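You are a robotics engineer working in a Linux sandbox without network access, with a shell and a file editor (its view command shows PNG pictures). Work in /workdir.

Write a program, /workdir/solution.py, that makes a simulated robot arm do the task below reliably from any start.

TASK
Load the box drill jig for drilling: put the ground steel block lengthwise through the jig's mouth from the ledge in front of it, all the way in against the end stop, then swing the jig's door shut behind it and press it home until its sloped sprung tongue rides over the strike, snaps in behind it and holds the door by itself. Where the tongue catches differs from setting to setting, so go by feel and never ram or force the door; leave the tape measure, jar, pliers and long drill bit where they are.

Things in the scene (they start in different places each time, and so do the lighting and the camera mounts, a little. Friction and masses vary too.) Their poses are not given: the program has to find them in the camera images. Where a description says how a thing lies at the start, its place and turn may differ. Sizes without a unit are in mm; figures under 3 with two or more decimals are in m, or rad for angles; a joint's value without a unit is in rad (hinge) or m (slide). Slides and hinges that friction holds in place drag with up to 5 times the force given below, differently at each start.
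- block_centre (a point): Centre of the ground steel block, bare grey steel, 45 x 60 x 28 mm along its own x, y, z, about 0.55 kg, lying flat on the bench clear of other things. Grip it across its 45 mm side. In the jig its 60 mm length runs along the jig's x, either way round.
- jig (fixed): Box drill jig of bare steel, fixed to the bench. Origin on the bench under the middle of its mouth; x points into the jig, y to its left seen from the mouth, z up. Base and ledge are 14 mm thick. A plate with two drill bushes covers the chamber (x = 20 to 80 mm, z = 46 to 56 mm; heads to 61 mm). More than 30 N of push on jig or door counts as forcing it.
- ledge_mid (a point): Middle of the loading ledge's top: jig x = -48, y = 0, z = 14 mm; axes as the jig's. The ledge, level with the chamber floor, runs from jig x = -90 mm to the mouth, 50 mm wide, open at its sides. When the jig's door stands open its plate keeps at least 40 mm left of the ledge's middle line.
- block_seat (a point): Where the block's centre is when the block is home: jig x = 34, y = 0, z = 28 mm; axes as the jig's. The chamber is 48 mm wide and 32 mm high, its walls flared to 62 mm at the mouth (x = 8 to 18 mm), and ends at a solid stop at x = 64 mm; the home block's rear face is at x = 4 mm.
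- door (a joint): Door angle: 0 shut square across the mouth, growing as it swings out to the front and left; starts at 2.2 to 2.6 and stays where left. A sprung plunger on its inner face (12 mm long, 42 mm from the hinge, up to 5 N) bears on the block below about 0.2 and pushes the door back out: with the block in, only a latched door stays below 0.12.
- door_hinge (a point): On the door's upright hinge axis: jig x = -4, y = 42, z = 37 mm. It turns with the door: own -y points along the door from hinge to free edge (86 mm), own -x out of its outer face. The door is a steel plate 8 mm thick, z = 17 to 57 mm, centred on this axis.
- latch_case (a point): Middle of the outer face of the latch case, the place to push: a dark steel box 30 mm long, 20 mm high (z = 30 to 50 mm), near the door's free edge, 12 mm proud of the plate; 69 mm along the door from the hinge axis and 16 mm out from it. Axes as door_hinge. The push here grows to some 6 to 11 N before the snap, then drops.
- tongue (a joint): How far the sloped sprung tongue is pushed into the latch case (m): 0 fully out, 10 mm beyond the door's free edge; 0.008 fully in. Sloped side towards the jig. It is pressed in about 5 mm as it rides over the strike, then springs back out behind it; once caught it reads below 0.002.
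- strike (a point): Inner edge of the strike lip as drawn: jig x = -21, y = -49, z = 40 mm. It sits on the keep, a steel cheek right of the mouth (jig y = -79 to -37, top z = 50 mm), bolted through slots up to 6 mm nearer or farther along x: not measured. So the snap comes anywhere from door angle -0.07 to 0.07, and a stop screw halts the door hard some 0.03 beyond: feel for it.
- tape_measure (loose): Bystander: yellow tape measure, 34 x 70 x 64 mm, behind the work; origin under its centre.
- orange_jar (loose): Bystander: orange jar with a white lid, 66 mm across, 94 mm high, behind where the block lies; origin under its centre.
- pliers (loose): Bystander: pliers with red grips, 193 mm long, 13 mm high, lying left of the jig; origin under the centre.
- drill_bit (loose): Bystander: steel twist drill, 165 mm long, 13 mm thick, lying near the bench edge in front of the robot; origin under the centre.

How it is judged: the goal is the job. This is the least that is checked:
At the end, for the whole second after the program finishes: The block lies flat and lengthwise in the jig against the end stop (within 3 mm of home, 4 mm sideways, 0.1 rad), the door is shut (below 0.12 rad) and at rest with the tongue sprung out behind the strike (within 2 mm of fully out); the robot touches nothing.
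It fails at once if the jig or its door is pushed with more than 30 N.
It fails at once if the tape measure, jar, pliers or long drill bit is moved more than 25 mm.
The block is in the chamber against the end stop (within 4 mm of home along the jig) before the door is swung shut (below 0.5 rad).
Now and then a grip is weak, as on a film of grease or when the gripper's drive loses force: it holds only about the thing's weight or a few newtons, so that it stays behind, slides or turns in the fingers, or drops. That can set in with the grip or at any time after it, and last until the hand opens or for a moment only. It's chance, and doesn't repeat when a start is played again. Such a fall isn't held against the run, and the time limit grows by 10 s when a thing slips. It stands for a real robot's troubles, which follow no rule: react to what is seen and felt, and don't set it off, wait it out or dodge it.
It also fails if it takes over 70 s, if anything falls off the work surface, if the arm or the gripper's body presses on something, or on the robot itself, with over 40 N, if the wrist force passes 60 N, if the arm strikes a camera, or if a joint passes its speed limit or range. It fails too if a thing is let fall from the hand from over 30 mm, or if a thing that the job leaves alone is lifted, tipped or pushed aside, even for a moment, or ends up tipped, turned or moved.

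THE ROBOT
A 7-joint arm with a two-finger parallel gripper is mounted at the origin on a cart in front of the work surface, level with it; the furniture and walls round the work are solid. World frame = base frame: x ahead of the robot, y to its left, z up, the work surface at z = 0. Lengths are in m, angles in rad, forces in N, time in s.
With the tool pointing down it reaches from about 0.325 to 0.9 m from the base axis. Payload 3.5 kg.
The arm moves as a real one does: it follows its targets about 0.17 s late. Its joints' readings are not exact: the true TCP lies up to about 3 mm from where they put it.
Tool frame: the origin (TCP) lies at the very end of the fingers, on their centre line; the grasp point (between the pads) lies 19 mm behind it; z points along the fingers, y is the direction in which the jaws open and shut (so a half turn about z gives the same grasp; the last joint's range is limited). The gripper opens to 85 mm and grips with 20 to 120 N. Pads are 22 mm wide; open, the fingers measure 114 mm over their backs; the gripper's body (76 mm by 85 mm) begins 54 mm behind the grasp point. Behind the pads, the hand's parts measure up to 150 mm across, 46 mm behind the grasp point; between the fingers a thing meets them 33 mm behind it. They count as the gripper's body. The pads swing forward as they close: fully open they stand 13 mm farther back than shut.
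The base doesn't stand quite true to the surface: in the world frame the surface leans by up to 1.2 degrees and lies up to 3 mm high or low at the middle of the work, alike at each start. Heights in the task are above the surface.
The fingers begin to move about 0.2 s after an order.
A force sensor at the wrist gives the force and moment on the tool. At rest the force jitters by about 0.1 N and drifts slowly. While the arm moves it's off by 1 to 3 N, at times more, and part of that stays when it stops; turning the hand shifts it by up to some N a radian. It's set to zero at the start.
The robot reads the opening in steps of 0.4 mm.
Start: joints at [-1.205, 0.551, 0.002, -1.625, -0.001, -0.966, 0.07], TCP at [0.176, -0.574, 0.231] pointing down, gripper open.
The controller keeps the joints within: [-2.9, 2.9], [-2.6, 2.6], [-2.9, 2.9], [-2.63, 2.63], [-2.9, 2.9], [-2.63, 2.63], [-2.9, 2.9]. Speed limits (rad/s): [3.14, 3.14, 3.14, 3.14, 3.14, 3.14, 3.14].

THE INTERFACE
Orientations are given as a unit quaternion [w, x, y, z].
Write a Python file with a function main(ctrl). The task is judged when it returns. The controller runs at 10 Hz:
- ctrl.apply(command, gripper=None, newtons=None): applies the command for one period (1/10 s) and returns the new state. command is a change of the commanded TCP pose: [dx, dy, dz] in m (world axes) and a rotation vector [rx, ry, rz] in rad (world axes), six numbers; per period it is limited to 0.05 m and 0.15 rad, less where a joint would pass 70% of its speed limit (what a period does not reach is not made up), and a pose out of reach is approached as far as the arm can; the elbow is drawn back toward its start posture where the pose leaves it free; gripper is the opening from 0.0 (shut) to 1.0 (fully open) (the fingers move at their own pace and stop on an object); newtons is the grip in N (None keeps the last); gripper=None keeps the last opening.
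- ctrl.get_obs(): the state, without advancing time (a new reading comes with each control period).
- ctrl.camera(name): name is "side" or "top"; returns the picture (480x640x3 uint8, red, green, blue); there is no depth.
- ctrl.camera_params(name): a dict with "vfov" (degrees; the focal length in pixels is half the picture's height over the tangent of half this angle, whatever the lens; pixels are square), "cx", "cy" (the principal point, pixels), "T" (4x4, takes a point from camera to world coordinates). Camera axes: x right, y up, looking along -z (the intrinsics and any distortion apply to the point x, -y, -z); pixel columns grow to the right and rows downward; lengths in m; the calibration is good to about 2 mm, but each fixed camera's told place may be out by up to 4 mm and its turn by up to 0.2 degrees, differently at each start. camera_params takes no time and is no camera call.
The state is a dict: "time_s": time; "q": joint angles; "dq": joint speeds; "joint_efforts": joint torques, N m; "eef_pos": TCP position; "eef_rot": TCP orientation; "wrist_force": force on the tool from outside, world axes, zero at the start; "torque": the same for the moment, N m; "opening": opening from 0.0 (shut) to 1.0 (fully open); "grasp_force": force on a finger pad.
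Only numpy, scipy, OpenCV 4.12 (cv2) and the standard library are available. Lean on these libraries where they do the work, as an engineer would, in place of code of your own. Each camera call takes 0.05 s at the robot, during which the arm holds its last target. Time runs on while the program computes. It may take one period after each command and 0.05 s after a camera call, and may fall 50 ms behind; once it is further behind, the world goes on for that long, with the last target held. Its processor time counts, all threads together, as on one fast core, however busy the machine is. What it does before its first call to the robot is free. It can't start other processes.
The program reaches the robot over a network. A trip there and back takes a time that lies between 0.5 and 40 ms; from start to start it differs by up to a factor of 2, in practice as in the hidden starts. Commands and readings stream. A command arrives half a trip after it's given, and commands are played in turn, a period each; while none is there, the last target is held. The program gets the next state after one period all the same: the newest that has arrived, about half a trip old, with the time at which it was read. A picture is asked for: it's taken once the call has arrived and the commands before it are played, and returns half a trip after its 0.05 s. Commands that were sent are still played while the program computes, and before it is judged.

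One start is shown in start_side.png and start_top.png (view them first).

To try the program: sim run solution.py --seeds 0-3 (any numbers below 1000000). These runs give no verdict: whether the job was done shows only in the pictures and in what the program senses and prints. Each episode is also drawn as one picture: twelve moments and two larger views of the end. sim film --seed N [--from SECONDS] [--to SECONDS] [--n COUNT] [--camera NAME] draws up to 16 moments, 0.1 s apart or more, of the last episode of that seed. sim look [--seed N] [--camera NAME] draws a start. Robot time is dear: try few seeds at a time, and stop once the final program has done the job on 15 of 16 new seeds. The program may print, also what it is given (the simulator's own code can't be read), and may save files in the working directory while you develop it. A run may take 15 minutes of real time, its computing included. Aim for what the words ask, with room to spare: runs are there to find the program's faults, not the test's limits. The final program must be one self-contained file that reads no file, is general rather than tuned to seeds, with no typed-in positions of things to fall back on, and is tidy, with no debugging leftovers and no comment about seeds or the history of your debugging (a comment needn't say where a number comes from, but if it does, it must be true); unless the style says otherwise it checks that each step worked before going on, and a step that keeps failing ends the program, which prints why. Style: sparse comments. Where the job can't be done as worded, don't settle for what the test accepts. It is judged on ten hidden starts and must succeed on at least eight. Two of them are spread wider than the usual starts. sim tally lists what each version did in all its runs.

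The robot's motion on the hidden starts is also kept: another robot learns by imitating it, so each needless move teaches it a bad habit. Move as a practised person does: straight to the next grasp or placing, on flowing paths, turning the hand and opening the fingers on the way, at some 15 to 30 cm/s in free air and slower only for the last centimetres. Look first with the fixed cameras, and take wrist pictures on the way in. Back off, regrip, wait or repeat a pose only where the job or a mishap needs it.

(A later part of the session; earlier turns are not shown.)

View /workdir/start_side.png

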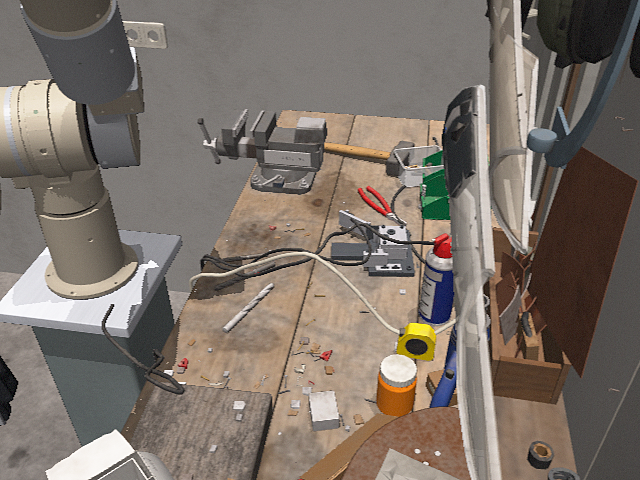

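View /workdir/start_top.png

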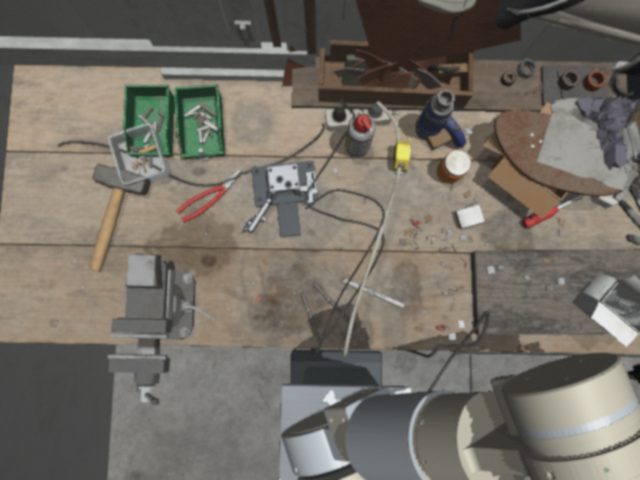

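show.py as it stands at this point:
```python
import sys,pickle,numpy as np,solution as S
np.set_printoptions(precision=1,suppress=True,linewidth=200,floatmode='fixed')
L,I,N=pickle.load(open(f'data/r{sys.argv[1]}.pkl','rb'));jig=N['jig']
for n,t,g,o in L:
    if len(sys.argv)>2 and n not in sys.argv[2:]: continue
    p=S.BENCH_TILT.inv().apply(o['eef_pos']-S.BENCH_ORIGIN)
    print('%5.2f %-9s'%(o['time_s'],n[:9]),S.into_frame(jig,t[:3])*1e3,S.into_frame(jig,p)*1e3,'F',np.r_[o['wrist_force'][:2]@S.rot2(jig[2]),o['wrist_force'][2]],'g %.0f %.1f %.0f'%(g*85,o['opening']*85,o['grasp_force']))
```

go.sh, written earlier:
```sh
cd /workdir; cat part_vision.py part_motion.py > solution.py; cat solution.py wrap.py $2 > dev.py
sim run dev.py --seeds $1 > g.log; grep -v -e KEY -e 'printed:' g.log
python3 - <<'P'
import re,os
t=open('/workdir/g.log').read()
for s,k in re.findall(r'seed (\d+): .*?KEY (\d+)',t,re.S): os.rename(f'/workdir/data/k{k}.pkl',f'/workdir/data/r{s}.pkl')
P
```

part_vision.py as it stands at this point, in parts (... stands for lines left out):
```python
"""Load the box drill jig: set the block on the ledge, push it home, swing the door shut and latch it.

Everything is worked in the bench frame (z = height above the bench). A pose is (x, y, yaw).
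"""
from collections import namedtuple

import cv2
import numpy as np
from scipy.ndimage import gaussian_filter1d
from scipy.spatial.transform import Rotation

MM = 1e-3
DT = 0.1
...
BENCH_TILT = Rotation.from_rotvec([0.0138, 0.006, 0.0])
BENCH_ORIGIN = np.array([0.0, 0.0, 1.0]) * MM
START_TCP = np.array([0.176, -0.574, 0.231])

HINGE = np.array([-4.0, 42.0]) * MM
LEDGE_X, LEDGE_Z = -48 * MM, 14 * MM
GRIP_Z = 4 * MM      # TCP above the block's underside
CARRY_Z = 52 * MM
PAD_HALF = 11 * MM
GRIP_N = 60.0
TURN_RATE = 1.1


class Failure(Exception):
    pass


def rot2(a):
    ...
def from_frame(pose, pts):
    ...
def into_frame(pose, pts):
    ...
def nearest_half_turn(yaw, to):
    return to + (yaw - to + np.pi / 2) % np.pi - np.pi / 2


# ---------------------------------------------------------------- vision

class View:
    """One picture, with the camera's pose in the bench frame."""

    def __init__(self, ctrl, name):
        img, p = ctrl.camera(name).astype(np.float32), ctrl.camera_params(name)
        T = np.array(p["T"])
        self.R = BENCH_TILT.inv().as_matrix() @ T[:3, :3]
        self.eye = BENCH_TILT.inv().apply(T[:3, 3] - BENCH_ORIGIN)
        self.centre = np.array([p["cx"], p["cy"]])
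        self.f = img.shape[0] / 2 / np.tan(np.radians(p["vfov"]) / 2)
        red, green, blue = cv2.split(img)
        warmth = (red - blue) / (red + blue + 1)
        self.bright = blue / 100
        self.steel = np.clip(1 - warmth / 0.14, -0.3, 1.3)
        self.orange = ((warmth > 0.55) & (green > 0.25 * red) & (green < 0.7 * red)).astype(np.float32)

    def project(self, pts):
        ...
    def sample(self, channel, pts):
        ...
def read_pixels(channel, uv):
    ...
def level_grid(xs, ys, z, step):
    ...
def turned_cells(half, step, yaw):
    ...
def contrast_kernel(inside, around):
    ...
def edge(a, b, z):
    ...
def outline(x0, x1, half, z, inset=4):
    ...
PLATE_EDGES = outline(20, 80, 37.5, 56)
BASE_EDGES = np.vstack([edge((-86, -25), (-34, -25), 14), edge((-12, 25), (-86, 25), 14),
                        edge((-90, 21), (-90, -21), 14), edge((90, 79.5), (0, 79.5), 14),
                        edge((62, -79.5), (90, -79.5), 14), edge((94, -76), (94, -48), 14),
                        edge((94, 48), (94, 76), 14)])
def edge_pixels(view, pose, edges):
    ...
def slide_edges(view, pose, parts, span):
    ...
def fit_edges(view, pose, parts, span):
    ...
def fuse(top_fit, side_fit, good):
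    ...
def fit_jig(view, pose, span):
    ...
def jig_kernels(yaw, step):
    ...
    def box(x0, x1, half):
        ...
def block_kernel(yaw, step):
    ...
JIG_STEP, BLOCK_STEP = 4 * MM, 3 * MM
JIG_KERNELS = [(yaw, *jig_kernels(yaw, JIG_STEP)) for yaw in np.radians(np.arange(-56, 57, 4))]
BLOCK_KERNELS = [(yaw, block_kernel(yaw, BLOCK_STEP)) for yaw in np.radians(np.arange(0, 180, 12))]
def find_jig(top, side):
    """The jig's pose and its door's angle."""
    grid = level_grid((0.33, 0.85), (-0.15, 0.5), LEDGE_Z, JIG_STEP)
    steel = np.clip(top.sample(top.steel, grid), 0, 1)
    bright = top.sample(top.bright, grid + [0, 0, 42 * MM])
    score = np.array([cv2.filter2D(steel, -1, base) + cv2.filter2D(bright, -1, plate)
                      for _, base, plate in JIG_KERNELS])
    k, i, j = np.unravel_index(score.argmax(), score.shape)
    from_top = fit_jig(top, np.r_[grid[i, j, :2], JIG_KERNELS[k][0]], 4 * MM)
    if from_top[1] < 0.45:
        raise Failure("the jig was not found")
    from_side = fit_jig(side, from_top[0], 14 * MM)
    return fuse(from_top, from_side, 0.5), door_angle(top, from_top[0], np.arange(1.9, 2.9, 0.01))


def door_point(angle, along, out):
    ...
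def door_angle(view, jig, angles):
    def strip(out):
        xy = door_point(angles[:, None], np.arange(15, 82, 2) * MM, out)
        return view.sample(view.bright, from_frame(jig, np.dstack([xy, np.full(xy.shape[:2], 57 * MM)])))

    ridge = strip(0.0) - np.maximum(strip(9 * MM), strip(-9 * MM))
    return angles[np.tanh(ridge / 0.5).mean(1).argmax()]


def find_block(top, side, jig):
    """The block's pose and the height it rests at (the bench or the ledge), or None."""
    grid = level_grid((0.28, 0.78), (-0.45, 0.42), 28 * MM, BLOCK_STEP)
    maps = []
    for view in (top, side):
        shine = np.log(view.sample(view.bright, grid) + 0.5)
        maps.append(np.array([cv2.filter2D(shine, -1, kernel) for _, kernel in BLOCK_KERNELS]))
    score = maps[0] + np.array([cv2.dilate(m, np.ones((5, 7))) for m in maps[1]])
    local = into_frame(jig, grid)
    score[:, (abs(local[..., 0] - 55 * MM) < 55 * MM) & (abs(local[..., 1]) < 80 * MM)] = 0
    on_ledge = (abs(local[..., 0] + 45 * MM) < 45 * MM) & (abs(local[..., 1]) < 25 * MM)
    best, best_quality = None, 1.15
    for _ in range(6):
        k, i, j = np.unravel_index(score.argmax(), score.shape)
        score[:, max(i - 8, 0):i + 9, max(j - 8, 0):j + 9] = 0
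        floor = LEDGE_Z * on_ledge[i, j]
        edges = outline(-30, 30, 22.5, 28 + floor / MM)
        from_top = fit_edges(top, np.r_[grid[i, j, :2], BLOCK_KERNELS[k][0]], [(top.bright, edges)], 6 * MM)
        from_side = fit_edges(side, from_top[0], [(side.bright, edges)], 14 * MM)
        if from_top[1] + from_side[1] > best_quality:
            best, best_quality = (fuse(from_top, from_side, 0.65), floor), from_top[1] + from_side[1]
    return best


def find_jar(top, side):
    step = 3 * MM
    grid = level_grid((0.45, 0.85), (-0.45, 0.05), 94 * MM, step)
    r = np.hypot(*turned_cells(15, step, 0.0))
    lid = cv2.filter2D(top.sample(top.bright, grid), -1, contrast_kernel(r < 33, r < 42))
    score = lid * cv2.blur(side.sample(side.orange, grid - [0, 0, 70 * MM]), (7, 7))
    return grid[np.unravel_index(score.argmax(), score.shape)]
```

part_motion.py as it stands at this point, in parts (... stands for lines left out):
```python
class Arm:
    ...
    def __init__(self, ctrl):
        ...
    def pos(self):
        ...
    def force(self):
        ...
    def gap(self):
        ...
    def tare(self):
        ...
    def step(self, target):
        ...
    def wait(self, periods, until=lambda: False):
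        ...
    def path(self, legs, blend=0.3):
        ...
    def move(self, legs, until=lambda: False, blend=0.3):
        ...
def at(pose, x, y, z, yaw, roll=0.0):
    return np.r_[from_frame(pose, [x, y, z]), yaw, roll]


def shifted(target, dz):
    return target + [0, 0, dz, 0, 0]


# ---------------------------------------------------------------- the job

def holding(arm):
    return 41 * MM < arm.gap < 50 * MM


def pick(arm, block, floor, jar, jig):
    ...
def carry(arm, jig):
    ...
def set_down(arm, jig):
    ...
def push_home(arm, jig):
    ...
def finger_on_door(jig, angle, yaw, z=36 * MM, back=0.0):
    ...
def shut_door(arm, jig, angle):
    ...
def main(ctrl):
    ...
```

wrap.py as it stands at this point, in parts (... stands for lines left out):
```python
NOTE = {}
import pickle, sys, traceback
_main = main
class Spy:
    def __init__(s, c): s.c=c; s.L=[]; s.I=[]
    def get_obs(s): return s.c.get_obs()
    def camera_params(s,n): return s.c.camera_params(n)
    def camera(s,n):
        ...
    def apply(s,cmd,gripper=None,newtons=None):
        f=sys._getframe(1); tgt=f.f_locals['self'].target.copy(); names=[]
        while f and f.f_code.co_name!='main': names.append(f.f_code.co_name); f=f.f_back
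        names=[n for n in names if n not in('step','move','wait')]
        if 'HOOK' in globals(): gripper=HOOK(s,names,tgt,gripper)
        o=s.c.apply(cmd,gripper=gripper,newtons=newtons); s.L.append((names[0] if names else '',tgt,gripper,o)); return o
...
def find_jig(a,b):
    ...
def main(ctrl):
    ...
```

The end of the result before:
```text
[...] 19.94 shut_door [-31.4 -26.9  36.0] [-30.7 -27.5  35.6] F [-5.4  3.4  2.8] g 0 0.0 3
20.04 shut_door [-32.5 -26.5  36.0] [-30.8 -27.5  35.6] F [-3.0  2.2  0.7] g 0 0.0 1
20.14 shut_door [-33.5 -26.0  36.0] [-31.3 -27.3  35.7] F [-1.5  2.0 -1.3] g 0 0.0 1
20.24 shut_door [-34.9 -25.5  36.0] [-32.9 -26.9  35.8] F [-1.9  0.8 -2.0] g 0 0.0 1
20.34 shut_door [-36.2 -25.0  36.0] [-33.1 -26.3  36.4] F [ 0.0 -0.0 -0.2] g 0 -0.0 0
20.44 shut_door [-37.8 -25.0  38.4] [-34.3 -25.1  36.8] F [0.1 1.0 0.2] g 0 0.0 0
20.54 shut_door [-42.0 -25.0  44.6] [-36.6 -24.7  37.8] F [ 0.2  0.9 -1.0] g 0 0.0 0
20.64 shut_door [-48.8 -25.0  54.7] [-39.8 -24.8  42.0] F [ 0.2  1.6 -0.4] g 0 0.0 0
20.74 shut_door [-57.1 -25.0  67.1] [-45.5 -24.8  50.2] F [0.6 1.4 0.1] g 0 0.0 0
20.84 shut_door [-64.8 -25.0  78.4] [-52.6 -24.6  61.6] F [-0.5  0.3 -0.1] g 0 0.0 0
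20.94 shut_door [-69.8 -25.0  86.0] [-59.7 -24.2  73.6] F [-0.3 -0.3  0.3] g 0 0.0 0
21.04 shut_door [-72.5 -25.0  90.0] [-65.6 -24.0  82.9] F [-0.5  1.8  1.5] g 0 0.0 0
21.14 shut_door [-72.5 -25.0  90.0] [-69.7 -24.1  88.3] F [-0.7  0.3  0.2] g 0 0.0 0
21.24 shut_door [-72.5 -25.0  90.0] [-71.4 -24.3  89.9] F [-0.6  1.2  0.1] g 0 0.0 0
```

```bash
cd /workdir; cat > im.py <<'E'
import sys,pickle,numpy as np,cv2,solution as S
class C:
    def __init__(s,e): s.e=e
    def camera(s,n): return s.e[1]
    def camera_params(s,n): return s.e[2]
rows=[]
for sd in sys.argv[1:]:
    L,I,N=pickle.load(open(f'data/r{sd}.pkl','rb'));row=[]
    for e in I[2:6]:
        v=S.View(C(e),e[0]);c=v.project(S.from_frame(N['jig'],[-.02,0,.04])).astype(int);R=45
        row.append(cv2.resize(e[1][c[1]-R:c[1]+R,c[0]-R:c[0]+R],(450,450),interpolation=cv2.INTER_CUBIC))
    rows.append(np.hstack(row+[np.zeros((450,450,3),np.uint8)]*(4-len(row))))
cv2.imwrite('z.png',np.vstack(rows)[...,::-1])
E
python3 im.py 2; sim film --seed 2 --from 2.6 --to 4.9 --n 12
```

View /workdir/z.png

View /workdir/pics/film_22_2.png

```text
picture: /workdir/pics/part_0_2.png
```

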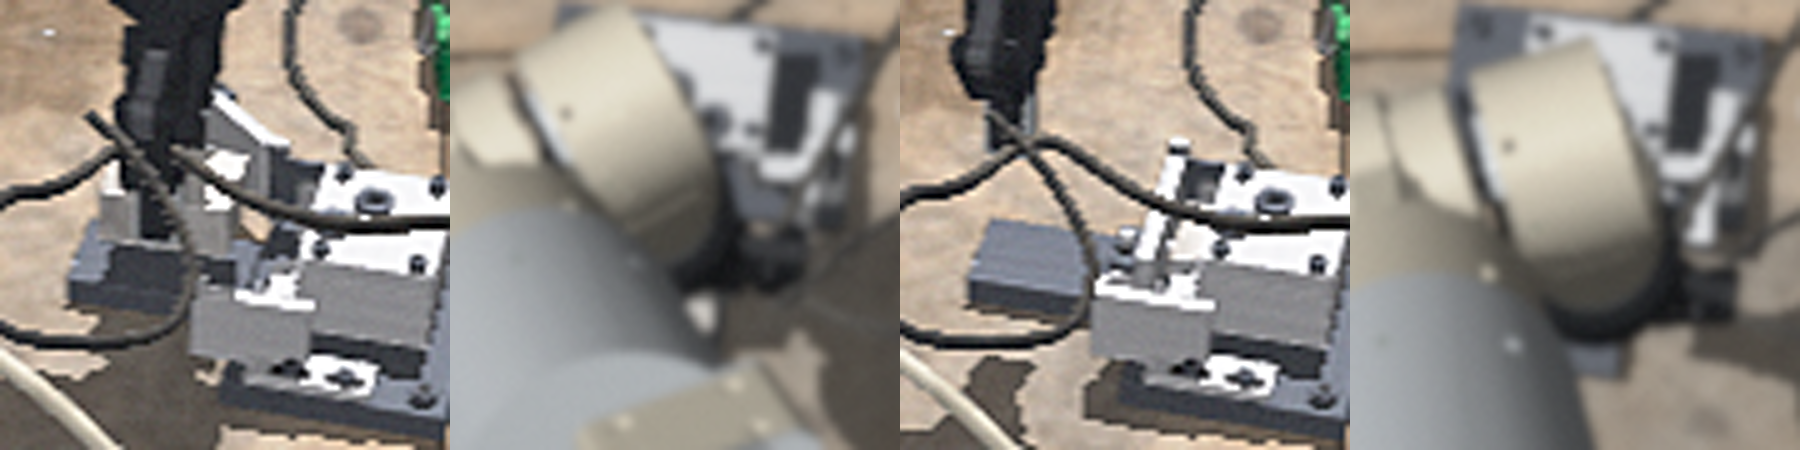

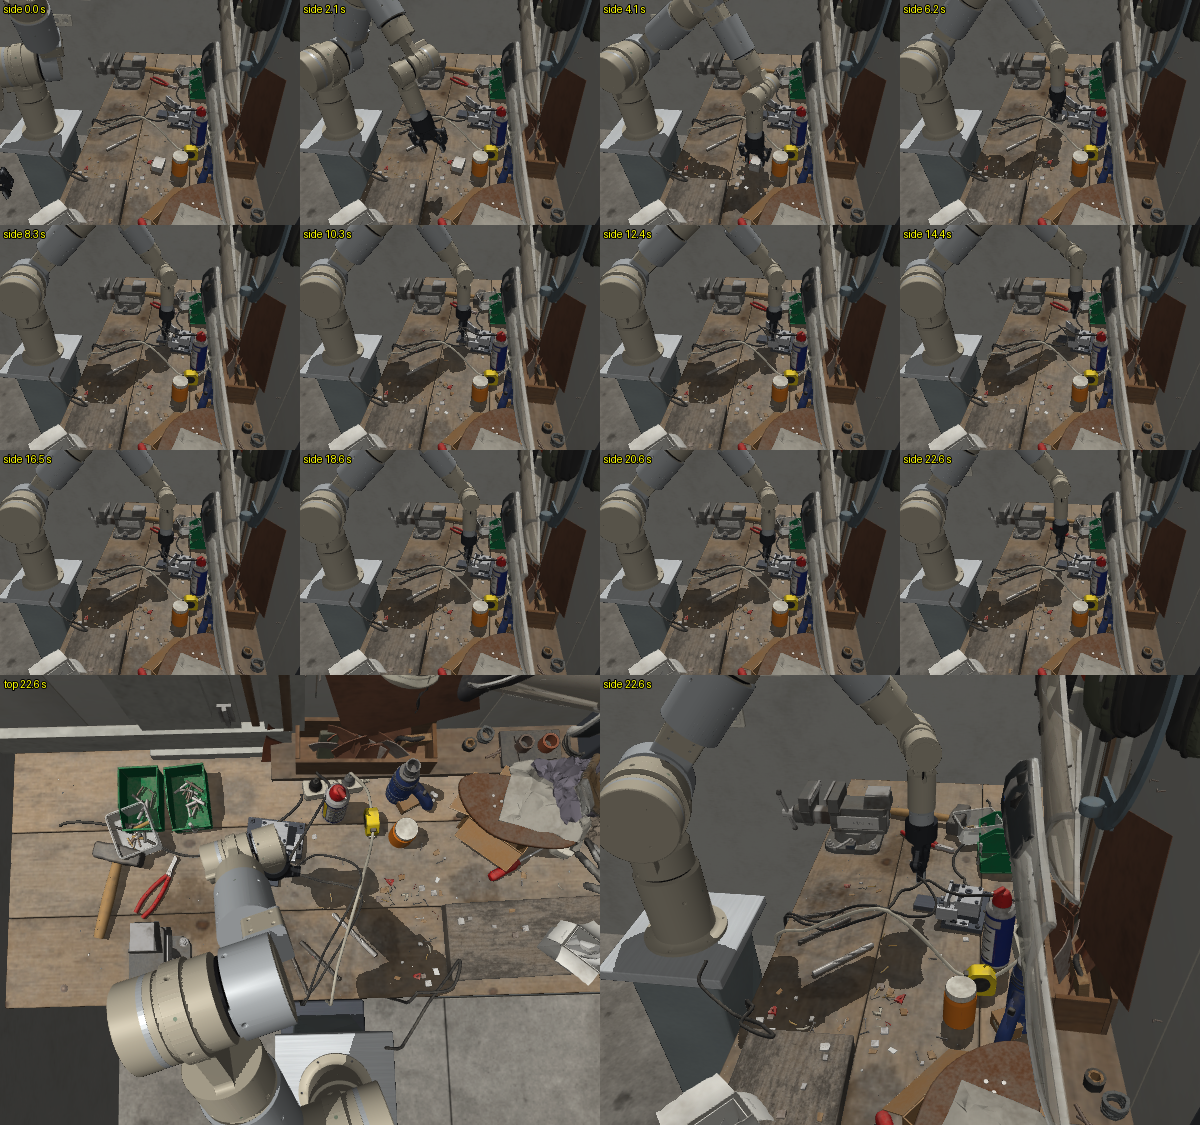

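```bash
cd /workdir; python3 - <<'E'
s=open('part_vision.py').read()
s=s.replace('''from collections import namedtuple

''','')
s=s.replace('''    """One picture, with the camera's pose in the bench frame."""

    def __init__(self, ctrl, name):''','''    """One picture, with the camera's pose in the bench frame, moved by `shift`."""

    def __init__(self, ctrl, name, shift=0.0):''')
s=s.replace("T[:3, 3] - BENCH_ORIGIN)\n","T[:3, 3] - BENCH_ORIGIN) + shift\n")
s=s.replace('''    """The jig's pose and its door's angle."""''','''    """The jig's pose, its door's angle, and the shift that makes the side camera agree with that pose."""''')
s=s.replace('''    return fuse(from_top, from_side, 0.5), door_angle(top, from_top[0], np.arange(1.9, 2.9, 0.01))
''','''    jig = fuse(from_top, from_side, 0.5)
    shift = np.r_[(jig - from_side[0])[:2] * (from_side[1] > 0.5), 0.0]
    return jig, door_angle(top, from_top[0], np.arange(1.9, 2.9, 0.01)), shift
''')
a=s.index('def find_block');b=s.index('def find_jar')
s=s[:a]+'''def find_block(views, jig, good, near=None):
    """The block's pose and the height it rests at, from (top, side) views or a side view alone, or None."""
    xs, ys = ((0.28, 0.78), (-0.45, 0.42)) if near is None else np.add.outer(near[:2], [-0.09, 0.09])
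    grid = level_grid(xs, ys, 28 * MM, BLOCK_STEP)
    score = 0
    for view in views:
        shine = np.log(view.sample(view.bright, grid) + 0.5)
        slack = np.ones((1, 1) if view is views[0] else (5, 7))
        score = score + np.array([cv2.dilate(cv2.filter2D(shine, -1, k), slack) for _, k in BLOCK_KERNELS])
    x, y = np.moveaxis(into_frame(jig, grid[..., :2]) / MM, -1, 0)
    score[:, (x > 0) & (x < 110) & (abs(y) < 80)] = 0
    on_ledge = (x > -90) & (x < 0) & (abs(y) < 25)
    best = None
    for _ in range(6):
        k, i, j = np.unravel_index(score.argmax(), score.shape)
        score[:, max(i - 8, 0):i + 9, max(j - 8, 0):j + 9] = 0
        floor = LEDGE_Z * on_ledge[i, j]
        edges = outline(-30, 30, 22.5, 28 + floor / MM)
        pose, fits = np.r_[grid[i, j, :2], BLOCK_KERNELS[k][0]], []
        for view, span in zip(views, (6 * MM, 14 * MM)):
            fits.append(fit_edges(view, pose, [(view.bright, edges)], span))
            pose = fits[-1][0]
        quality = np.mean([q for _, q in fits])
        if quality > good:
            best, good = (fuse(fits[0], fits[-1], 0.65), floor), quality
    return best


'''+s[b:]
s=s.replace("TURN_RATE = 1.1","TURN_RATE = 1.3\nPUSH_RADIUS = 68 * MM")
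open('part_vision.py','w').write(s)

m=open('part_motion.py').read()
m=m[:m.index('# ---------------------------------------------------------------- the job')]+'''def press(arm, jig, place, s, end, speed, done):
    """Push into the jig along place(s) at speed(s), giving way across it, until done(push) or s = end.

    Returns where the TCP stalled, or None if nothing stopped it.
    """
    give = np.zeros(3)
    while s < end:
        force = into_frame(np.r_[0, 0, jig[2]], arm.force)
        if done(-force[0]):
            stall = arm.pos
            arm.step(np.r_[from_frame(jig, into_frame(jig, stall) - [MM, 0, 0]), arm.target[3:]])
            return stall
        give += (force - np.clip(force, -1.5, 1.5)) * [0, 0.15 * MM, 0.025 * MM]
        s += speed(s) * DT * np.interp(-force[0], [4, 11], [1, 0.4])
        arm.step(at(jig, *(place(s) + give), jig[2]))
    return None


# ---------------------------------------------------------------- the job

def holding(arm):
    return 41 * MM < arm.gap < 50 * MM


def over_jig(jig, points):
    x, y = into_frame(jig, points).T[:2] / MM
    return np.any((x > -96) & (abs(y) < 31) | (x > -12) & (abs(y) < 86))


def pick(arm, block, floor, jar, jig):
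    """Come down on the block and grip it across its width. Returns the TCP's height above its underside."""
    yaw = nearest_half_turn(block[2], (np.arctan2(block[1], block[0]) + jig[2]) / 2)
    block = np.r_[block[:2], yaw]
    # With the jar in the knuckles' way, come down leaning away from it and draw the block clear.
    along, across = into_frame(block, jar)[:2]
    beside = max(abs(along) - 16 * MM, 0.0)
    needed = 66 * MM + np.sqrt((42 * MM) ** 2 - beside ** 2) if beside < 42 * MM else 0.0
    draw = max(needed - abs(across), 0.0)
    roll = np.sign(across) * min(draw / (55 * MM), 0.4)
    arm.jaws = 72 * MM if abs(across) > needed + 6 * MM else 64 * MM
    fingers = from_frame(block, [(x * PAD_HALF, y * MM) for x in (-1, 1) for y in (-44, -24, 24, 44)])
    z = max(floor + GRIP_Z, (LEDGE_Z + 2 * MM) * over_jig(jig, fingers))
    low = at(block, 0, 0, z + 38 * MM * abs(np.sin(roll)), yaw, roll)
    legs = [(np.r_[low[:2], 0.125, low[3:]], 0.3), (shifted(low, 35 * MM), 0.2), (low, 0.1)]
    if draw > 0:
        legs.append((at(block, 0, -np.sign(across) * draw, z, yaw), 0.05))
    arm.tare()
    if arm.move(legs, lambda: np.linalg.norm(arm.force) > 15):
        return None
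    arm.tare()
    arm.jaws = 0.0
    arm.wait(8, lambda: arm.obs["grasp_force"] > 0.6 * GRIP_N)
    return z - floor if holding(arm) else None


def carry(arm, jig, hang):
    """Bring the block low over the bench, round the keep, to just above the ledge."""
    lifted = np.r_[arm.target[:2], CARRY_Z, arm.target[3:]]
    legs = [(lifted, 0.15)]
    x, y = into_frame(jig, lifted[:2])
    if y < -0.13 and x > -0.08:
        legs.append((at(jig, -72 * MM, -85 * MM, CARRY_Z, jig[2]), 0.25))
    legs.append((at(jig, LEDGE_X, 0, CARRY_Z - 8 * MM, jig[2]), 0.2))
    return not arm.move(legs, lambda: not holding(arm))


def set_down(arm, jig, hang):
    """Lower the block until the ledge takes its weight, and let go."""
    seat = at(jig, LEDGE_X, 0, LEDGE_Z + hang, jig[2])
    arm.move([(shifted(seat, 3 * MM), 0.09), (shifted(seat, -7 * MM), 0.006)],
             lambda: not holding(arm) or arm.force[2] > -2 and arm.pos[2] < seat[2] + 5 * MM)
    print("touch", (arm.pos - seat[:3]) / MM, arm.force)
    if not holding(arm):
        return False
    arm.jaws = 56 * MM
    arm.step(np.r_[arm.target[:2], arm.pos[2] + 0.5 * MM, arm.target[3:]])
    arm.wait(8, lambda: arm.gap > 49 * MM)
    return True


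def look_again(arm, jig, shift):
    """After a slip, lift the hand out of the side camera's way; failing that, out of both cameras' way."""
    lost_at = arm.pos
    arm.jaws = 72 * MM
    arm.move([(np.r_[lost_at[:2], 0.13, arm.target[3], 0.0], 0.2)])
    arm.wait(1)
    found = find_block([View(arm.ctrl, "side", shift)], jig, 0.85, lost_at)
    if found is None or over_jig(jig, found[0][:2] + level_grid((-0.04, 0.05), (-0.04, 0.05), 0, 0.04)[..., :2]):
        arm.move([(np.r_[0.38, -0.3, 0.2, arm.target[3:]], 0.3), (arm.start, 0.3)])
        arm.wait(1)
        found = find_block([View(arm.ctrl, "top"), View(arm.ctrl, "side")], jig, 0.55)
    return found


def load_ledge(arm, jig, found, jar, shift):
    for _ in range(4):
        if found is None:
            raise Failure("the block was not found lying flat")
        hang = pick(arm, *found, jar, jig)
        if hang is not None and carry(arm, jig, hang) and set_down(arm, jig, hang):
            return
        print("The block slipped; looking for it again.")
        found = look_again(arm, jig, shift)
    raise Failure("the block keeps slipping from the fingers")


def push_home(arm, jig):
    """Draw back, shut the fingers and push the block in. Returns the jig's pose corrected by the end stop."""
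    reach = PAD_HALF + 60 * MM  # from the TCP to the block's front face
    x, y, z = LEDGE_X - 50 * MM, 0.0, LEDGE_Z + 8 * MM
    for target in arm.path([(at(jig, x, y, z, jig[2]), 0.14)], 0.2):
        if into_frame(jig, target[:2])[0] < x + 6 * MM:
            arm.jaws = 0.0
        arm.step(target)
    arm.wait(8, lambda: arm.gap < 35 * MM)
    arm.tare()
    for _ in range(4):
        stall = press(arm, jig, lambda front: np.array([front - reach, y, z]), x + reach, 82 * MM,
                      lambda front: np.interp(front / MM, [-6, 6, 20, 28, 48, 58], [70, 25, 25, 55, 55, 14]) * MM,
                      lambda push: push > 9)
        if stall is None:
            raise Failure("the fingers met no block on the ledge")
        x, y, _ = into_frame(jig, stall)
        print("stop", (x + reach) / MM, y / MM)
        if x + reach > 54 * MM:
            return np.r_[from_frame(jig, [x + reach - 64 * MM, y]), jig[2]]
        y += 3 * MM * np.sign((arm.force[:2] @ rot2(jig[2]))[1])
        x -= 4 * MM
        arm.move([(at(jig, x, y, z, jig[2]), 0.03)])
    raise Failure("the block jams short of the end stop")


def on_latch_case(angle, gap=0.0):
    """Jig coordinates of the TCP with the shut fingers `gap` off the latch case."""
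    out = 16 * MM + PAD_HALF * abs(np.cos(angle)) + 8 * MM * abs(np.sin(angle)) + gap
    return np.r_[door_point(angle, PUSH_RADIUS, out), 36 * MM]


def swing_door(arm, jig, angle):
    """Step over the open door and sweep it round until it is nearly shut. Returns the angle reached."""
    y = into_frame(jig, arm.target[:2])[1]
    behind = on_latch_case(angle, 14 * MM)
    legs = [((-24 * MM, y, 40 * MM), 0.12), ((-36 * MM, 22 * MM, 78 * MM), 0.2),
            (behind + [0, 0, 42 * MM], 0.22), (behind, 0.15), (on_latch_case(angle - 0.1), 0.09)]
    legs += [(on_latch_case(a), np.interp(a, [0.2, 0.7], [0.04, 0.15])) for a in np.linspace(angle - 0.2, 0.1, 24)]
    for target in arm.path([(at(jig, *point, jig[2]), speed) for point, speed in legs]):
        arm.step(target)
        if np.linalg.norm(arm.force) > 14:
            raise Failure("something is in the door's way")
        x, y = into_frame(jig, target[:2])
        if y < -10 * MM and x > on_latch_case(0.3)[0]:
            break
    angles = np.linspace(0.0, 0.4, 81)
    return angles[np.argmin([abs(on_latch_case(a)[0] - x) for a in angles])]


def latch_door(arm, jig, angle, most):
    """Press the latch case through the snap and lightly onto the stop screw, then lift the hand away."""
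    pushes = []

    def home(push):
        pushes.append(push)
        peaks = np.maximum.accumulate(pushes)
        snap = (peaks > 3.5) & (pushes < 0.55 * peaks)
        return push > (min(most, peaks[snap].max() + 2.5) if snap.any() else most)

    press(arm, jig, lambda s: on_latch_case(-s / PUSH_RADIUS), -angle * PUSH_RADIUS, 0.25 * PUSH_RADIUS,
          lambda s: np.interp(-s / PUSH_RADIUS, [0.15, 0.3], [0.011, 0.045]), home)
    print(np.round(pushes, 1))
    x, y = into_frame(jig, arm.target[:2])
    arm.move([(at(jig, x - 12 * MM, y, 38 * MM, jig[2]), 0.08), (at(jig, -75 * MM, y, 95 * MM, jig[2]), 0.2)])


def shut_door(arm, jig, seen_jig, angle, shift):
    angle = swing_door(arm, jig, angle)
    for most in (12.5, 16, 18):
        latch_door(arm, jig, angle, most)
        arm.wait(1)
        angle = door_angle(View(arm.ctrl, "side", shift), seen_jig, np.arange(-0.15, 0.7, 0.005))
        print("door", angle)
        if angle < 0.12:
            return
        angle += 0.15
        front = at(jig, *on_latch_case(angle), jig[2])
        arm.move([(shifted(front, 40 * MM), 0.15), (front, 0.1)])
    raise Failure("the door does not latch")


def main(ctrl):
    top, side = View(ctrl, "top"), View(ctrl, "side")
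    arm = Arm(ctrl)
    try:
        jig, angle, shift = find_jig(top, side)
        load_ledge(arm, jig, find_block([top, side], jig, 0.55), find_jar(top, side), shift)
        felt_jig = push_home(arm, jig)
        shut_door(arm, felt_jig, jig, angle, shift)
        print("The block is home and the door is latched.")
    except Failure as why:
        print("Stopped:", why)
'''
open('part_motion.py','w').write(m)
w=open('wrap.py').read().replace("0),r[1]);","0),*r[1:]);").replace("('step','move','wait')","('step','move','wait','press')")
open('wrap.py','w').write(w)
E
bash go.sh 0,1,3,7,8,9
```

```text
seed 0: ran (18.1 s, 0.15 s of it while the program computed)
  peaks (forces smoothed over 0.04 s; joint_speed as a share of its limit): {'wrist_N': 17.39, 'joint_speed': 0.17}
    touch [0.44793614 0.4468953  1.34851908] [-0.19389519  1.27916949 -0.34497303]
    stop 62.665332460888166 0.4426482672156098
    [ 1.1  1.1  1.1  1.   1.5  2.2  2.1  2.1  2.   2.1  4.1  4.3  5.2  5.8
      3.8  4.2  3.2  4.1  3.9  6.4  8.9 11.1 12.  13. ]
    door -0.0399999999999999
    The block is home and the door is latched.
seed 1: stopped at 7.25 s: the force at the wrist passed 60 N (7.25 s, 0.28 s of it while the program computed)
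  peaks (forces smoothed over 0.04 s; joint_speed as a share of its limit): {'wrist_N': 60.01, 'joint_speed': 0.21}
    Traceback (most recent call last):
      File "/workdir/dev.py", line 570, in main
        try: _main(s)
             ~~~~~^^^
      File "/workdir/dev.py", line 543, in main
        load_ledge(arm, jig, find_block([top, side], jig, 0.55), find_jar(top, side), shift)
        ~~~~~~~~~~^^^^^^^^^^^^^^^^^^^^^^^^^^^^^^^^^^^^^^^^^^^^^^^^^^^^^^^^^^^^^^^^^^^^^^^^^^
      File "/workdir/dev.py", line 449, in load_ledge
        if hang is not None and carry(arm, jig, hang) and set_down(arm, jig, hang):
                                                          ~~~~~~~~^^^^^^^^^^^^^^^^
      File "/workdir/dev.py", line 419, in set_down
        arm.move([(shifted(seat, 3 * MM), 0.09), (shifted(seat, -7 * MM), 0.006)],
        ~~~~~~~~^^^^^^^^^^^^^^^^^^^^^^^^^^^^^^^^^^^^^^^^^^^^^^^^^^^^^^^^^^^^^^^^^^
      File "/workdir/dev.py", line 336, in move
        self.step(target)
        ~~~~~~~~~^^^^^^^^
      File "/workdir/dev.py", line 311, in step
        self.obs = self.ctrl.apply(command, gripper=self.jaws / (85 * MM), newtons=GRIP_N)
                   ~~~~~~~~~~~~~~~^^^^^^^^^^^^^^^^^^^^^^^^^^^^^^^^^^^^^^^^^^^^^^^^^^^^^^^^
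      File "/workdir/dev.py", line 564, in apply
        o=s.c.apply(cmd,gripper=gripper,newtons=newtons); s.L.append((names[0] if names else '',tgt,gripper,o)); return o
    Over: ended
seed 3: ran (17.94 s, 0.19 s of it while the program computed)
  peaks (forces smoothed over 0.04 s; joint_speed as a share of its limit): {'wrist_N': 16.6, 'joint_speed': 0.21}
    touch [0.39456224 0.4246106  1.4560071 ] [-1.05887189  0.85400531  1.20673832]
    stop 63.38817919033239 1.5755227040661155
    [ 0.8  0.9  1.   1.2  1.   0.9  3.3  3.2  1.9  2.3  1.   2.4  2.4  5.3
      7.7  9.9 11.  12.  12.6]
    door 0.08000000000000021
    The block is home and the door is latched.
seed 7: ran (17.61 s, 0.26 s of it while the program computed)
  peaks (forces smoothed over 0.04 s; joint_speed as a share of its limit): {'wrist_N': 17.55, 'joint_speed': 0.24}
    touch [0.42972002 0.50096968 1.5158157 ] [-3.50593581  1.02171985  7.13502735]
    stop 63.8042337206656 0.9635545663720466
    [ 1.  -0.2  0.3  0.6  0.8  1.3  1.6  2.6  3.3  3.5  2.7  2.1 -0.6  2.1
      2.   4.5  7.5]
    door 0.015000000000000152
    The block is home and the door is latched.
seed 8: ran (18.5 s, 0.15 s of it while the program computed)
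  peaks (forces smoothed over 0.04 s; joint_speed as a share of its limit): {'wrist_N': 15.87, 'joint_speed': 0.15}
    touch [0.43628727 0.49189056 1.58017212] [-2.11901192  0.22757398  3.61217247]
    stop 63.84647118340181 1.2797523761645235
    [1.2 1.3 0.1 0.6 0.6 1.3 1.2 1.3 1.8 1.8 1.9 3.4 4.1 4.6 5.5 3.1 3.4 1.1
     3.3 4.4 6.6 8.6]
    door -0.01999999999999988
    The block is home and the door is latched.
seed 9: ran (17.61 s, 0.15 s of it while the program computed)
  peaks (forces smoothed over 0.04 s; joint_speed as a share of its limit): {'wrist_N': 16.71, 'joint_speed': 0.2}
    touch [0.45754737 0.43859434 1.29378013] [-0.65492458  2.33137713 -0.11482042]
    stop 63.441911017213314 0.5517708035371102
    [1.4 0.7 0.9 0.7 0.9 0.9 1.2 1.4 1.8 1.8 3.9 4.3 4.5 5.3 2.1 3.5 3.1 3.8
     3.8 5.8 7.5 9.4]
    door -0.00999999999999987
    The block is home and the door is latched.
seed 0 drawn, picture: /workdir/pics/film_28_0.png
seed 1 drawn, picture: /workdir/pics/film_28_1.png
seed 3 drawn, picture: /workdir/pics/film_28_3.png
seed 7 drawn, picture: /workdir/pics/film_28_7.png
seed 8 drawn, picture: /workdir/pics/film_28_8.png
seed 9 drawn, picture: /workdir/pics/film_28_9.png
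6 run
```

```bash
cd /workdir; python3 show.py 1 | tail -48; python3 show.py 0 | sed -n 26,66p; sim film --seed 1 --from 3.6 --to 7.25 --n 16
```

```text
11.89 swing_doo [-18.7  92.4  78.0] [-25.5  60.4  78.2] F [ 0.9 -0.3  0.4] g 0 0.0 0
11.99 swing_doo [-14.2 109.6  75.1] [-20.9  81.1  78.2] F [-0.2  1.2 -1.3] g 0 0.0 0
12.09 swing_doo [-11.4 120.2  67.6] [-16.3 100.3  76.3] F [-0.1  0.7  0.0] g 0 0.0 0
12.19 swing_doo [-10.5 124.1  55.6] [-13.0 114.0  70.8] F [-0.5  0.4  0.8] g 0 0.0 0
12.29 swing_doo [-12.5 122.9  44.4] [-12.0 120.7  61.0] F [-0.9  1.2  1.0] g 0 0.0 0
12.39 swing_doo [-16.9 120.4  37.9] [-12.4 122.0  49.9] F [ 0.0  1.6 -0.2] g 0 0.0 0
12.49 swing_doo [-24.6 116.3  36.0] [-15.5 120.3  41.5] F [ 0.5 -0.0 -0.7] g 0 0.0 0
12.59 swing_doo [-34.8 110.6  36.0] [-21.1 118.1  37.3] F [2.1 1.5 1.3] g 0 -0.0 2
12.69 swing_doo [-45.9 103.0  36.0] [-28.8 114.4  36.8] F [1.4 2.2 1.6] g 0 -0.0 1
12.79 swing_doo [-56.7  93.2  36.0] [-38.8 107.8  37.0] F [ 1.9  0.7 -0.0] g 0 -0.0 1
12.89 swing_doo [-65.3  81.2  36.0] [-49.5 100.4  37.1] F [ 2.3  1.0 -1.0] g 0 -0.0 1
12.99 swing_doo [-71.7  67.9  36.0] [-59.0  89.9  37.3] F [ 1.4  1.8 -0.1] g 0 -0.0 1
13.09 swing_doo [-75.5  53.6  36.0] [-66.5  77.6  37.4] F [ 0.1  2.4 -0.1] g 0 -0.0 1
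13.19 swing_doo [-76.6  38.9  36.0] [-71.7  63.7  37.3] F [ 0.4  2.5 -0.9] g 0 -0.0 1
13.29 swing_doo [-74.6  24.6  36.0] [-74.7  48.2  36.9] F [-1.9  0.9 -0.1] g 0 -0.0 1
13.39 swing_doo [-70.3  11.8  36.0] [-74.7  32.7  36.7] F [-1.2  1.5  0.1] g 0 -0.0 1
13.49 swing_doo [-64.8   1.5  36.0] [-71.8  18.4  36.6] F [ 0.9  1.9 -0.6] g 0 -0.0 1
13.59 swing_doo [-59.2  -5.8  36.0] [-67.4   7.4  36.7] F [-1.2  0.8 -2.4] g 0 -0.0 1
13.69 swing_doo [-54.4 -10.7  36.0] [-62.0  -1.1  36.6] F [-1.8  1.1 -0.1] g 0 -0.0 1
13.79 swing_doo [-50.4 -14.1  36.0] [-57.1  -7.1  36.3] F [-1.7  0.5  1.1] g 0 -0.0 1
13.89 latch_doo [-46.8 -16.8  36.0] [-52.9 -11.3  36.1] F [-1.7  0.6 -0.4] g 0 -0.0 1
13.99 latch_doo [-44.3 -18.4  36.0] [-49.2 -14.4  36.1] F [-1.9  1.3 -0.1] g 0 -0.0 0
14.09 latch_doo [-42.6 -19.4  36.0] [-46.1 -16.7  36.2] F [-2.1  1.4 -0.3] g 0 -0.0 0
14.19 latch_doo [-41.5 -20.0  36.0] [-44.1 -17.9  36.1] F [-1.8  1.6 -0.4] g 0 -0.0 1
14.29 latch_doo [-40.3 -20.5  36.0] [-42.6 -18.6  36.2] F [-1.7  2.0 -0.6] g 0 -0.0 1
14.39 latch_doo [-39.2 -21.0  36.0] [-42.1 -18.9  36.1] F [-4.1  2.8  1.1] g 0 -0.0 2
14.49 latch_doo [-38.0 -21.3  36.0] [-40.7 -19.4  36.1] F [-4.0  4.2  0.9] g 0 -0.0 2
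14.59 latch_doo [-36.8 -21.4  36.0] [-38.9 -20.0  36.2] F [-2.8  2.6 -0.6] g 0 -0.0 1
14.69 latch_doo [-35.6 -21.7  36.0] [-37.5 -20.9  36.2] F [-3.2  2.6 -0.7] g 0 -0.0 1
14.79 latch_doo [-34.4 -22.0  36.0] [-35.8 -21.6  36.4] F [-1.8  1.6 -1.2] g 0 -0.0 1
14.89 latch_doo [-33.2 -22.4  36.0] [-35.2 -21.9  36.4] F [-3.3  1.1  0.7] g 0 -0.0 1
14.99 latch_doo [-32.0 -22.8  36.0] [-34.0 -22.2  36.4] F [-3.2  1.2  0.5] g 0 -0.0 1
15.09 latch_doo [-31.0 -23.3  36.0] [-33.7 -22.3  36.3] F [-6.1  1.9  3.5] g 0 -0.0 3
15.19 latch_doo [-30.1 -23.5  36.1] [-33.7 -22.4  36.3] F [-8.5  3.3  6.7] g 0 -0.0 4
15.29 latch_doo [-29.4 -23.5  36.2] [-33.6 -22.4  36.3] F [-10.8   4.0   8.7] g 0 -0.0 5
15.39 latch_doo [-28.9 -23.2  36.4] [-33.6 -22.4  36.3] F [-11.9   4.5   9.3] g 0 -0.0 6
15.49 latch_doo [-28.5 -22.8  36.6] [-33.6 -22.4  36.3] F [-12.9   4.0   8.9] g 0 -0.0 6
15.59 latch_doo [-28.1 -22.6  36.8] [-33.6 -22.4  36.3] F [-13.4   3.7   8.2] g 0 -0.0 6
15.69 latch_doo [-34.6 -22.4  36.3] [-33.6 -22.4  36.3] F [-13.2   4.0   8.2] g 0 -0.0 6
15.79 latch_doo [-36.1 -22.4  36.5] [-33.7 -22.4  36.2] F [-6.6  1.2  5.4] g 0 -0.0 3
15.89 latch_doo [-40.2 -22.4  38.0] [-33.8 -22.3  36.3] F [-0.9  0.3 -1.0] g 0 -0.0 0
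15.99 latch_doo [-47.0 -22.4  44.6] [-36.9 -22.7  37.4] F [ 0.2 -0.6 -1.2] g 0 -0.0 0
16.09 latch_doo [-55.6 -22.4  56.6] [-43.5 -22.6  41.6] F [-1.7  0.2 -1.9] g 0 0.0 0
16.19 latch_doo [-64.4 -22.4  73.0] [-50.8 -22.3  51.2] F [-0.3 -0.8 -1.2] g 0 0.0 0
16.29 latch_doo [-71.0 -22.4  85.9] [-58.9 -22.1  65.7] F [-1.2 -0.3  0.9] g 0 0.0 0
16.39 latch_doo [-74.7 -22.4  93.1] [-65.3 -21.8  80.4] F [-2.0 -0.4  0.8] g 0 0.0 0
16.49 latch_doo [-75.6 -22.4  95.0] [-70.2 -21.7  90.2] F [-1.1 -0.1 -0.1] g 0 0.0 0
16.59 shut_door [-75.6 -22.4  95.0] [-73.2 -21.7  94.2] F [-0.9  0.5  0.2] g 0 0.0 0
 2.85 pick      [   2.3 -356.3    8.7] [   1.4 -355.6   21.4] F [-2.4 -2.3  0.1] g 72 72.1 0
 2.95 pick      [   2.3 -356.3    4.8] [   1.8 -355.6   13.4] F [-2.1 -1.4  0.0] g 72 72.1 0
 3.05 pick      [   2.3 -356.3    4.0] [   2.1 -355.7    8.1] F [-2.5 -2.0 -0.0] g 72 72.1 0
 3.15 pick      [   2.3 -356.3    4.0] [   2.2 -355.8    5.7] F [-2.4 -1.6 -0.6] g 0 72.1 0
 3.25 pick      [   2.3 -356.3    4.0] [   2.6 -355.9    5.2] F [-2.4 -1.8 -0.0] g 0 72.1 0
 3.35 pick      [   2.3 -356.3    4.0] [   2.7 -356.0    5.1] F [-2.5 -1.8  0.1] g 0 59.1 0
 3.45 pick      [   2.3 -356.3    4.0] [   2.6 -355.8    4.9] F [-4.8 -2.3 30.8] g 0 44.3 22
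 3.55 pick      [   2.3 -356.3    4.0] [   3.7 -355.9    5.2] F [-0.3 -1.0  4.9] g 0 43.6 67
 3.65 carry     [   2.3 -356.3    6.9] [   3.5 -355.9    5.2] F [-2.2 -1.2  4.0] g 0 43.6 67
 3.75 carry     [   2.3 -356.3   14.4] [   2.1 -355.6    5.3] F [-2.0 -1.6 -6.2] g 0 43.6 66
 3.85 carry     [   2.3 -356.3   26.5] [  -0.5 -355.0    9.2] F [-2.8 -1.4 -6.9] g 0 43.6 66
 3.95 carry     [   1.5 -353.2   39.6] [   1.2 -355.6   19.8] F [-2.5 -1.3 -6.8] g 0 43.6 66
 4.05 carry     [  -1.4 -342.6   48.0] [   1.9 -354.5   33.1] F [-2.6 -2.5 -5.3] g 0 43.6 66
 4.15 carry     [  -6.4 -324.6   51.8] [   1.7 -347.9   44.4] F [-1.3 -3.9 -5.2] g 0 43.6 66
 4.25 carry     [ -12.9 -300.8   52.0] [  -3.1 -333.0   50.1] F [-2.0 -3.7 -4.3] g 0 43.6 66
 4.35 carry     [ -19.5 -276.7   52.0] [  -9.3 -311.9   52.1] F [-2.1 -2.8 -6.6] g 0 43.6 66
 4.45 carry     [ -26.1 -252.6   52.0] [ -15.5 -288.3   52.7] F [-2.0 -0.6 -6.8] g 0 43.6 66
 4.55 carry     [ -32.7 -228.5   52.0] [ -22.1 -264.3   52.9] F [-1.7  0.0 -6.9] g 0 43.6 66
 4.65 carry     [ -39.3 -204.4   52.0] [ -28.6 -240.2   53.0] F [-1.7 -1.5 -6.3] g 0 43.6 66
 4.75 carry     [ -45.9 -180.3   52.0] [ -35.2 -216.1   53.1] F [-3.0 -3.0 -4.8] g 0 43.6 66
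 4.85 carry     [ -52.5 -156.1   52.0] [ -41.8 -192.0   53.1] F [-2.1 -2.5 -6.4] g 0 43.6 66
 4.95 carry     [ -59.1 -132.0   52.0] [ -48.4 -167.9   53.2] F [-2.0 -1.2 -5.7] g 0 43.6 66
 5.05 carry     [ -64.9 -108.2   51.9] [ -55.1 -143.8   53.2] F [-2.6 -2.0 -6.3] g 0 43.6 66
 5.15 carry     [-67.2 -85.9  51.2] [ -61.2 -119.8   53.2] F [-5.1 -2.5 -7.6] g 0 43.6 66
 5.25 carry     [-65.8 -65.1  50.0] [-65.5 -96.9  53.2] F [-3.0 -3.4 -4.9] g 0 43.6 66
 5.35 carry     [-60.9 -45.7  48.3] [-66.0 -75.3  52.5] F [-2.9 -1.1 -4.7] g 0 43.6 66
 5.45 carry     [-55.5 -26.7  46.5] [-63.4 -55.0  51.0] F [-3.3 -1.5 -5.3] g 0 43.6 66
 5.55 carry     [-51.3 -11.8  45.1] [-59.0 -35.8  49.1] F [-2.7 -0.6 -4.3] g 0 43.6 66
 5.65 carry     [-48.8  -2.9  44.3] [-54.5 -18.9  47.0] F [-3.0 -0.4 -5.2] g 0 43.6 66
 5.75 carry     [-48.0   0.0  44.0] [-51.3  -8.0  45.2] F [-2.0 -1.0 -5.5] g 0 43.6 66
 5.85 set_down  [-48.0  -0.0  42.3] [-49.5  -2.7  44.4] F [-2.3 -0.8 -6.0] g 0 43.6 66
 5.95 set_down  [-48.0  -0.0  37.8] [-48.5  -1.5  43.5] F [-1.7 -1.1 -5.3] g 0 43.6 66
 6.05 set_down  [-48.0  -0.0  30.9] [-48.1  -1.8  40.6] F [-2.6 -1.6 -5.2] g 0 43.6 66
 6.15 set_down  [-48.0  -0.0  24.6] [-47.6  -0.8  35.1] F [-2.6 -1.3 -5.2] g 0 43.6 66
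 6.25 set_down  [-48.0  -0.0  21.0] [-47.8   0.3  28.5] F [-2.9 -1.5 -5.8] g 0 43.6 66
 6.35 set_down  [-48.0  -0.0  19.8] [-48.5   0.3  23.4] F [-2.9 -1.4 -5.8] g 0 43.6 66
 6.45 set_down  [-48.0  -0.0  19.2] [-48.4   0.2  21.0] F [-2.7 -1.2 -6.1] g 0 43.6 66
 6.55 set_down  [-48.0  -0.0  18.6] [-47.9   0.4  20.3] F [-2.7 -1.6 -5.8] g 0 43.6 66
 6.65 set_down  [-48.0  -0.0  18.0] [-47.7   0.5  19.7] F [-2.4 -1.4 -5.9] g 0 43.6 66
 6.75 set_down  [-48.0  -0.0  17.4] [-47.6   0.5  19.3] F [-2.9 -0.8 -0.3] g 0 43.6 66
 6.85 set_down  [-48.0  -0.0  19.8] [-47.6   0.5  19.3] F [-4.5 -1.0  5.4] g 56 43.6 67
picture: /workdir/pics/part_1_1.png
```

View /workdir/pics/part_1_1.png

View /workdir/pics/film_28_1.png

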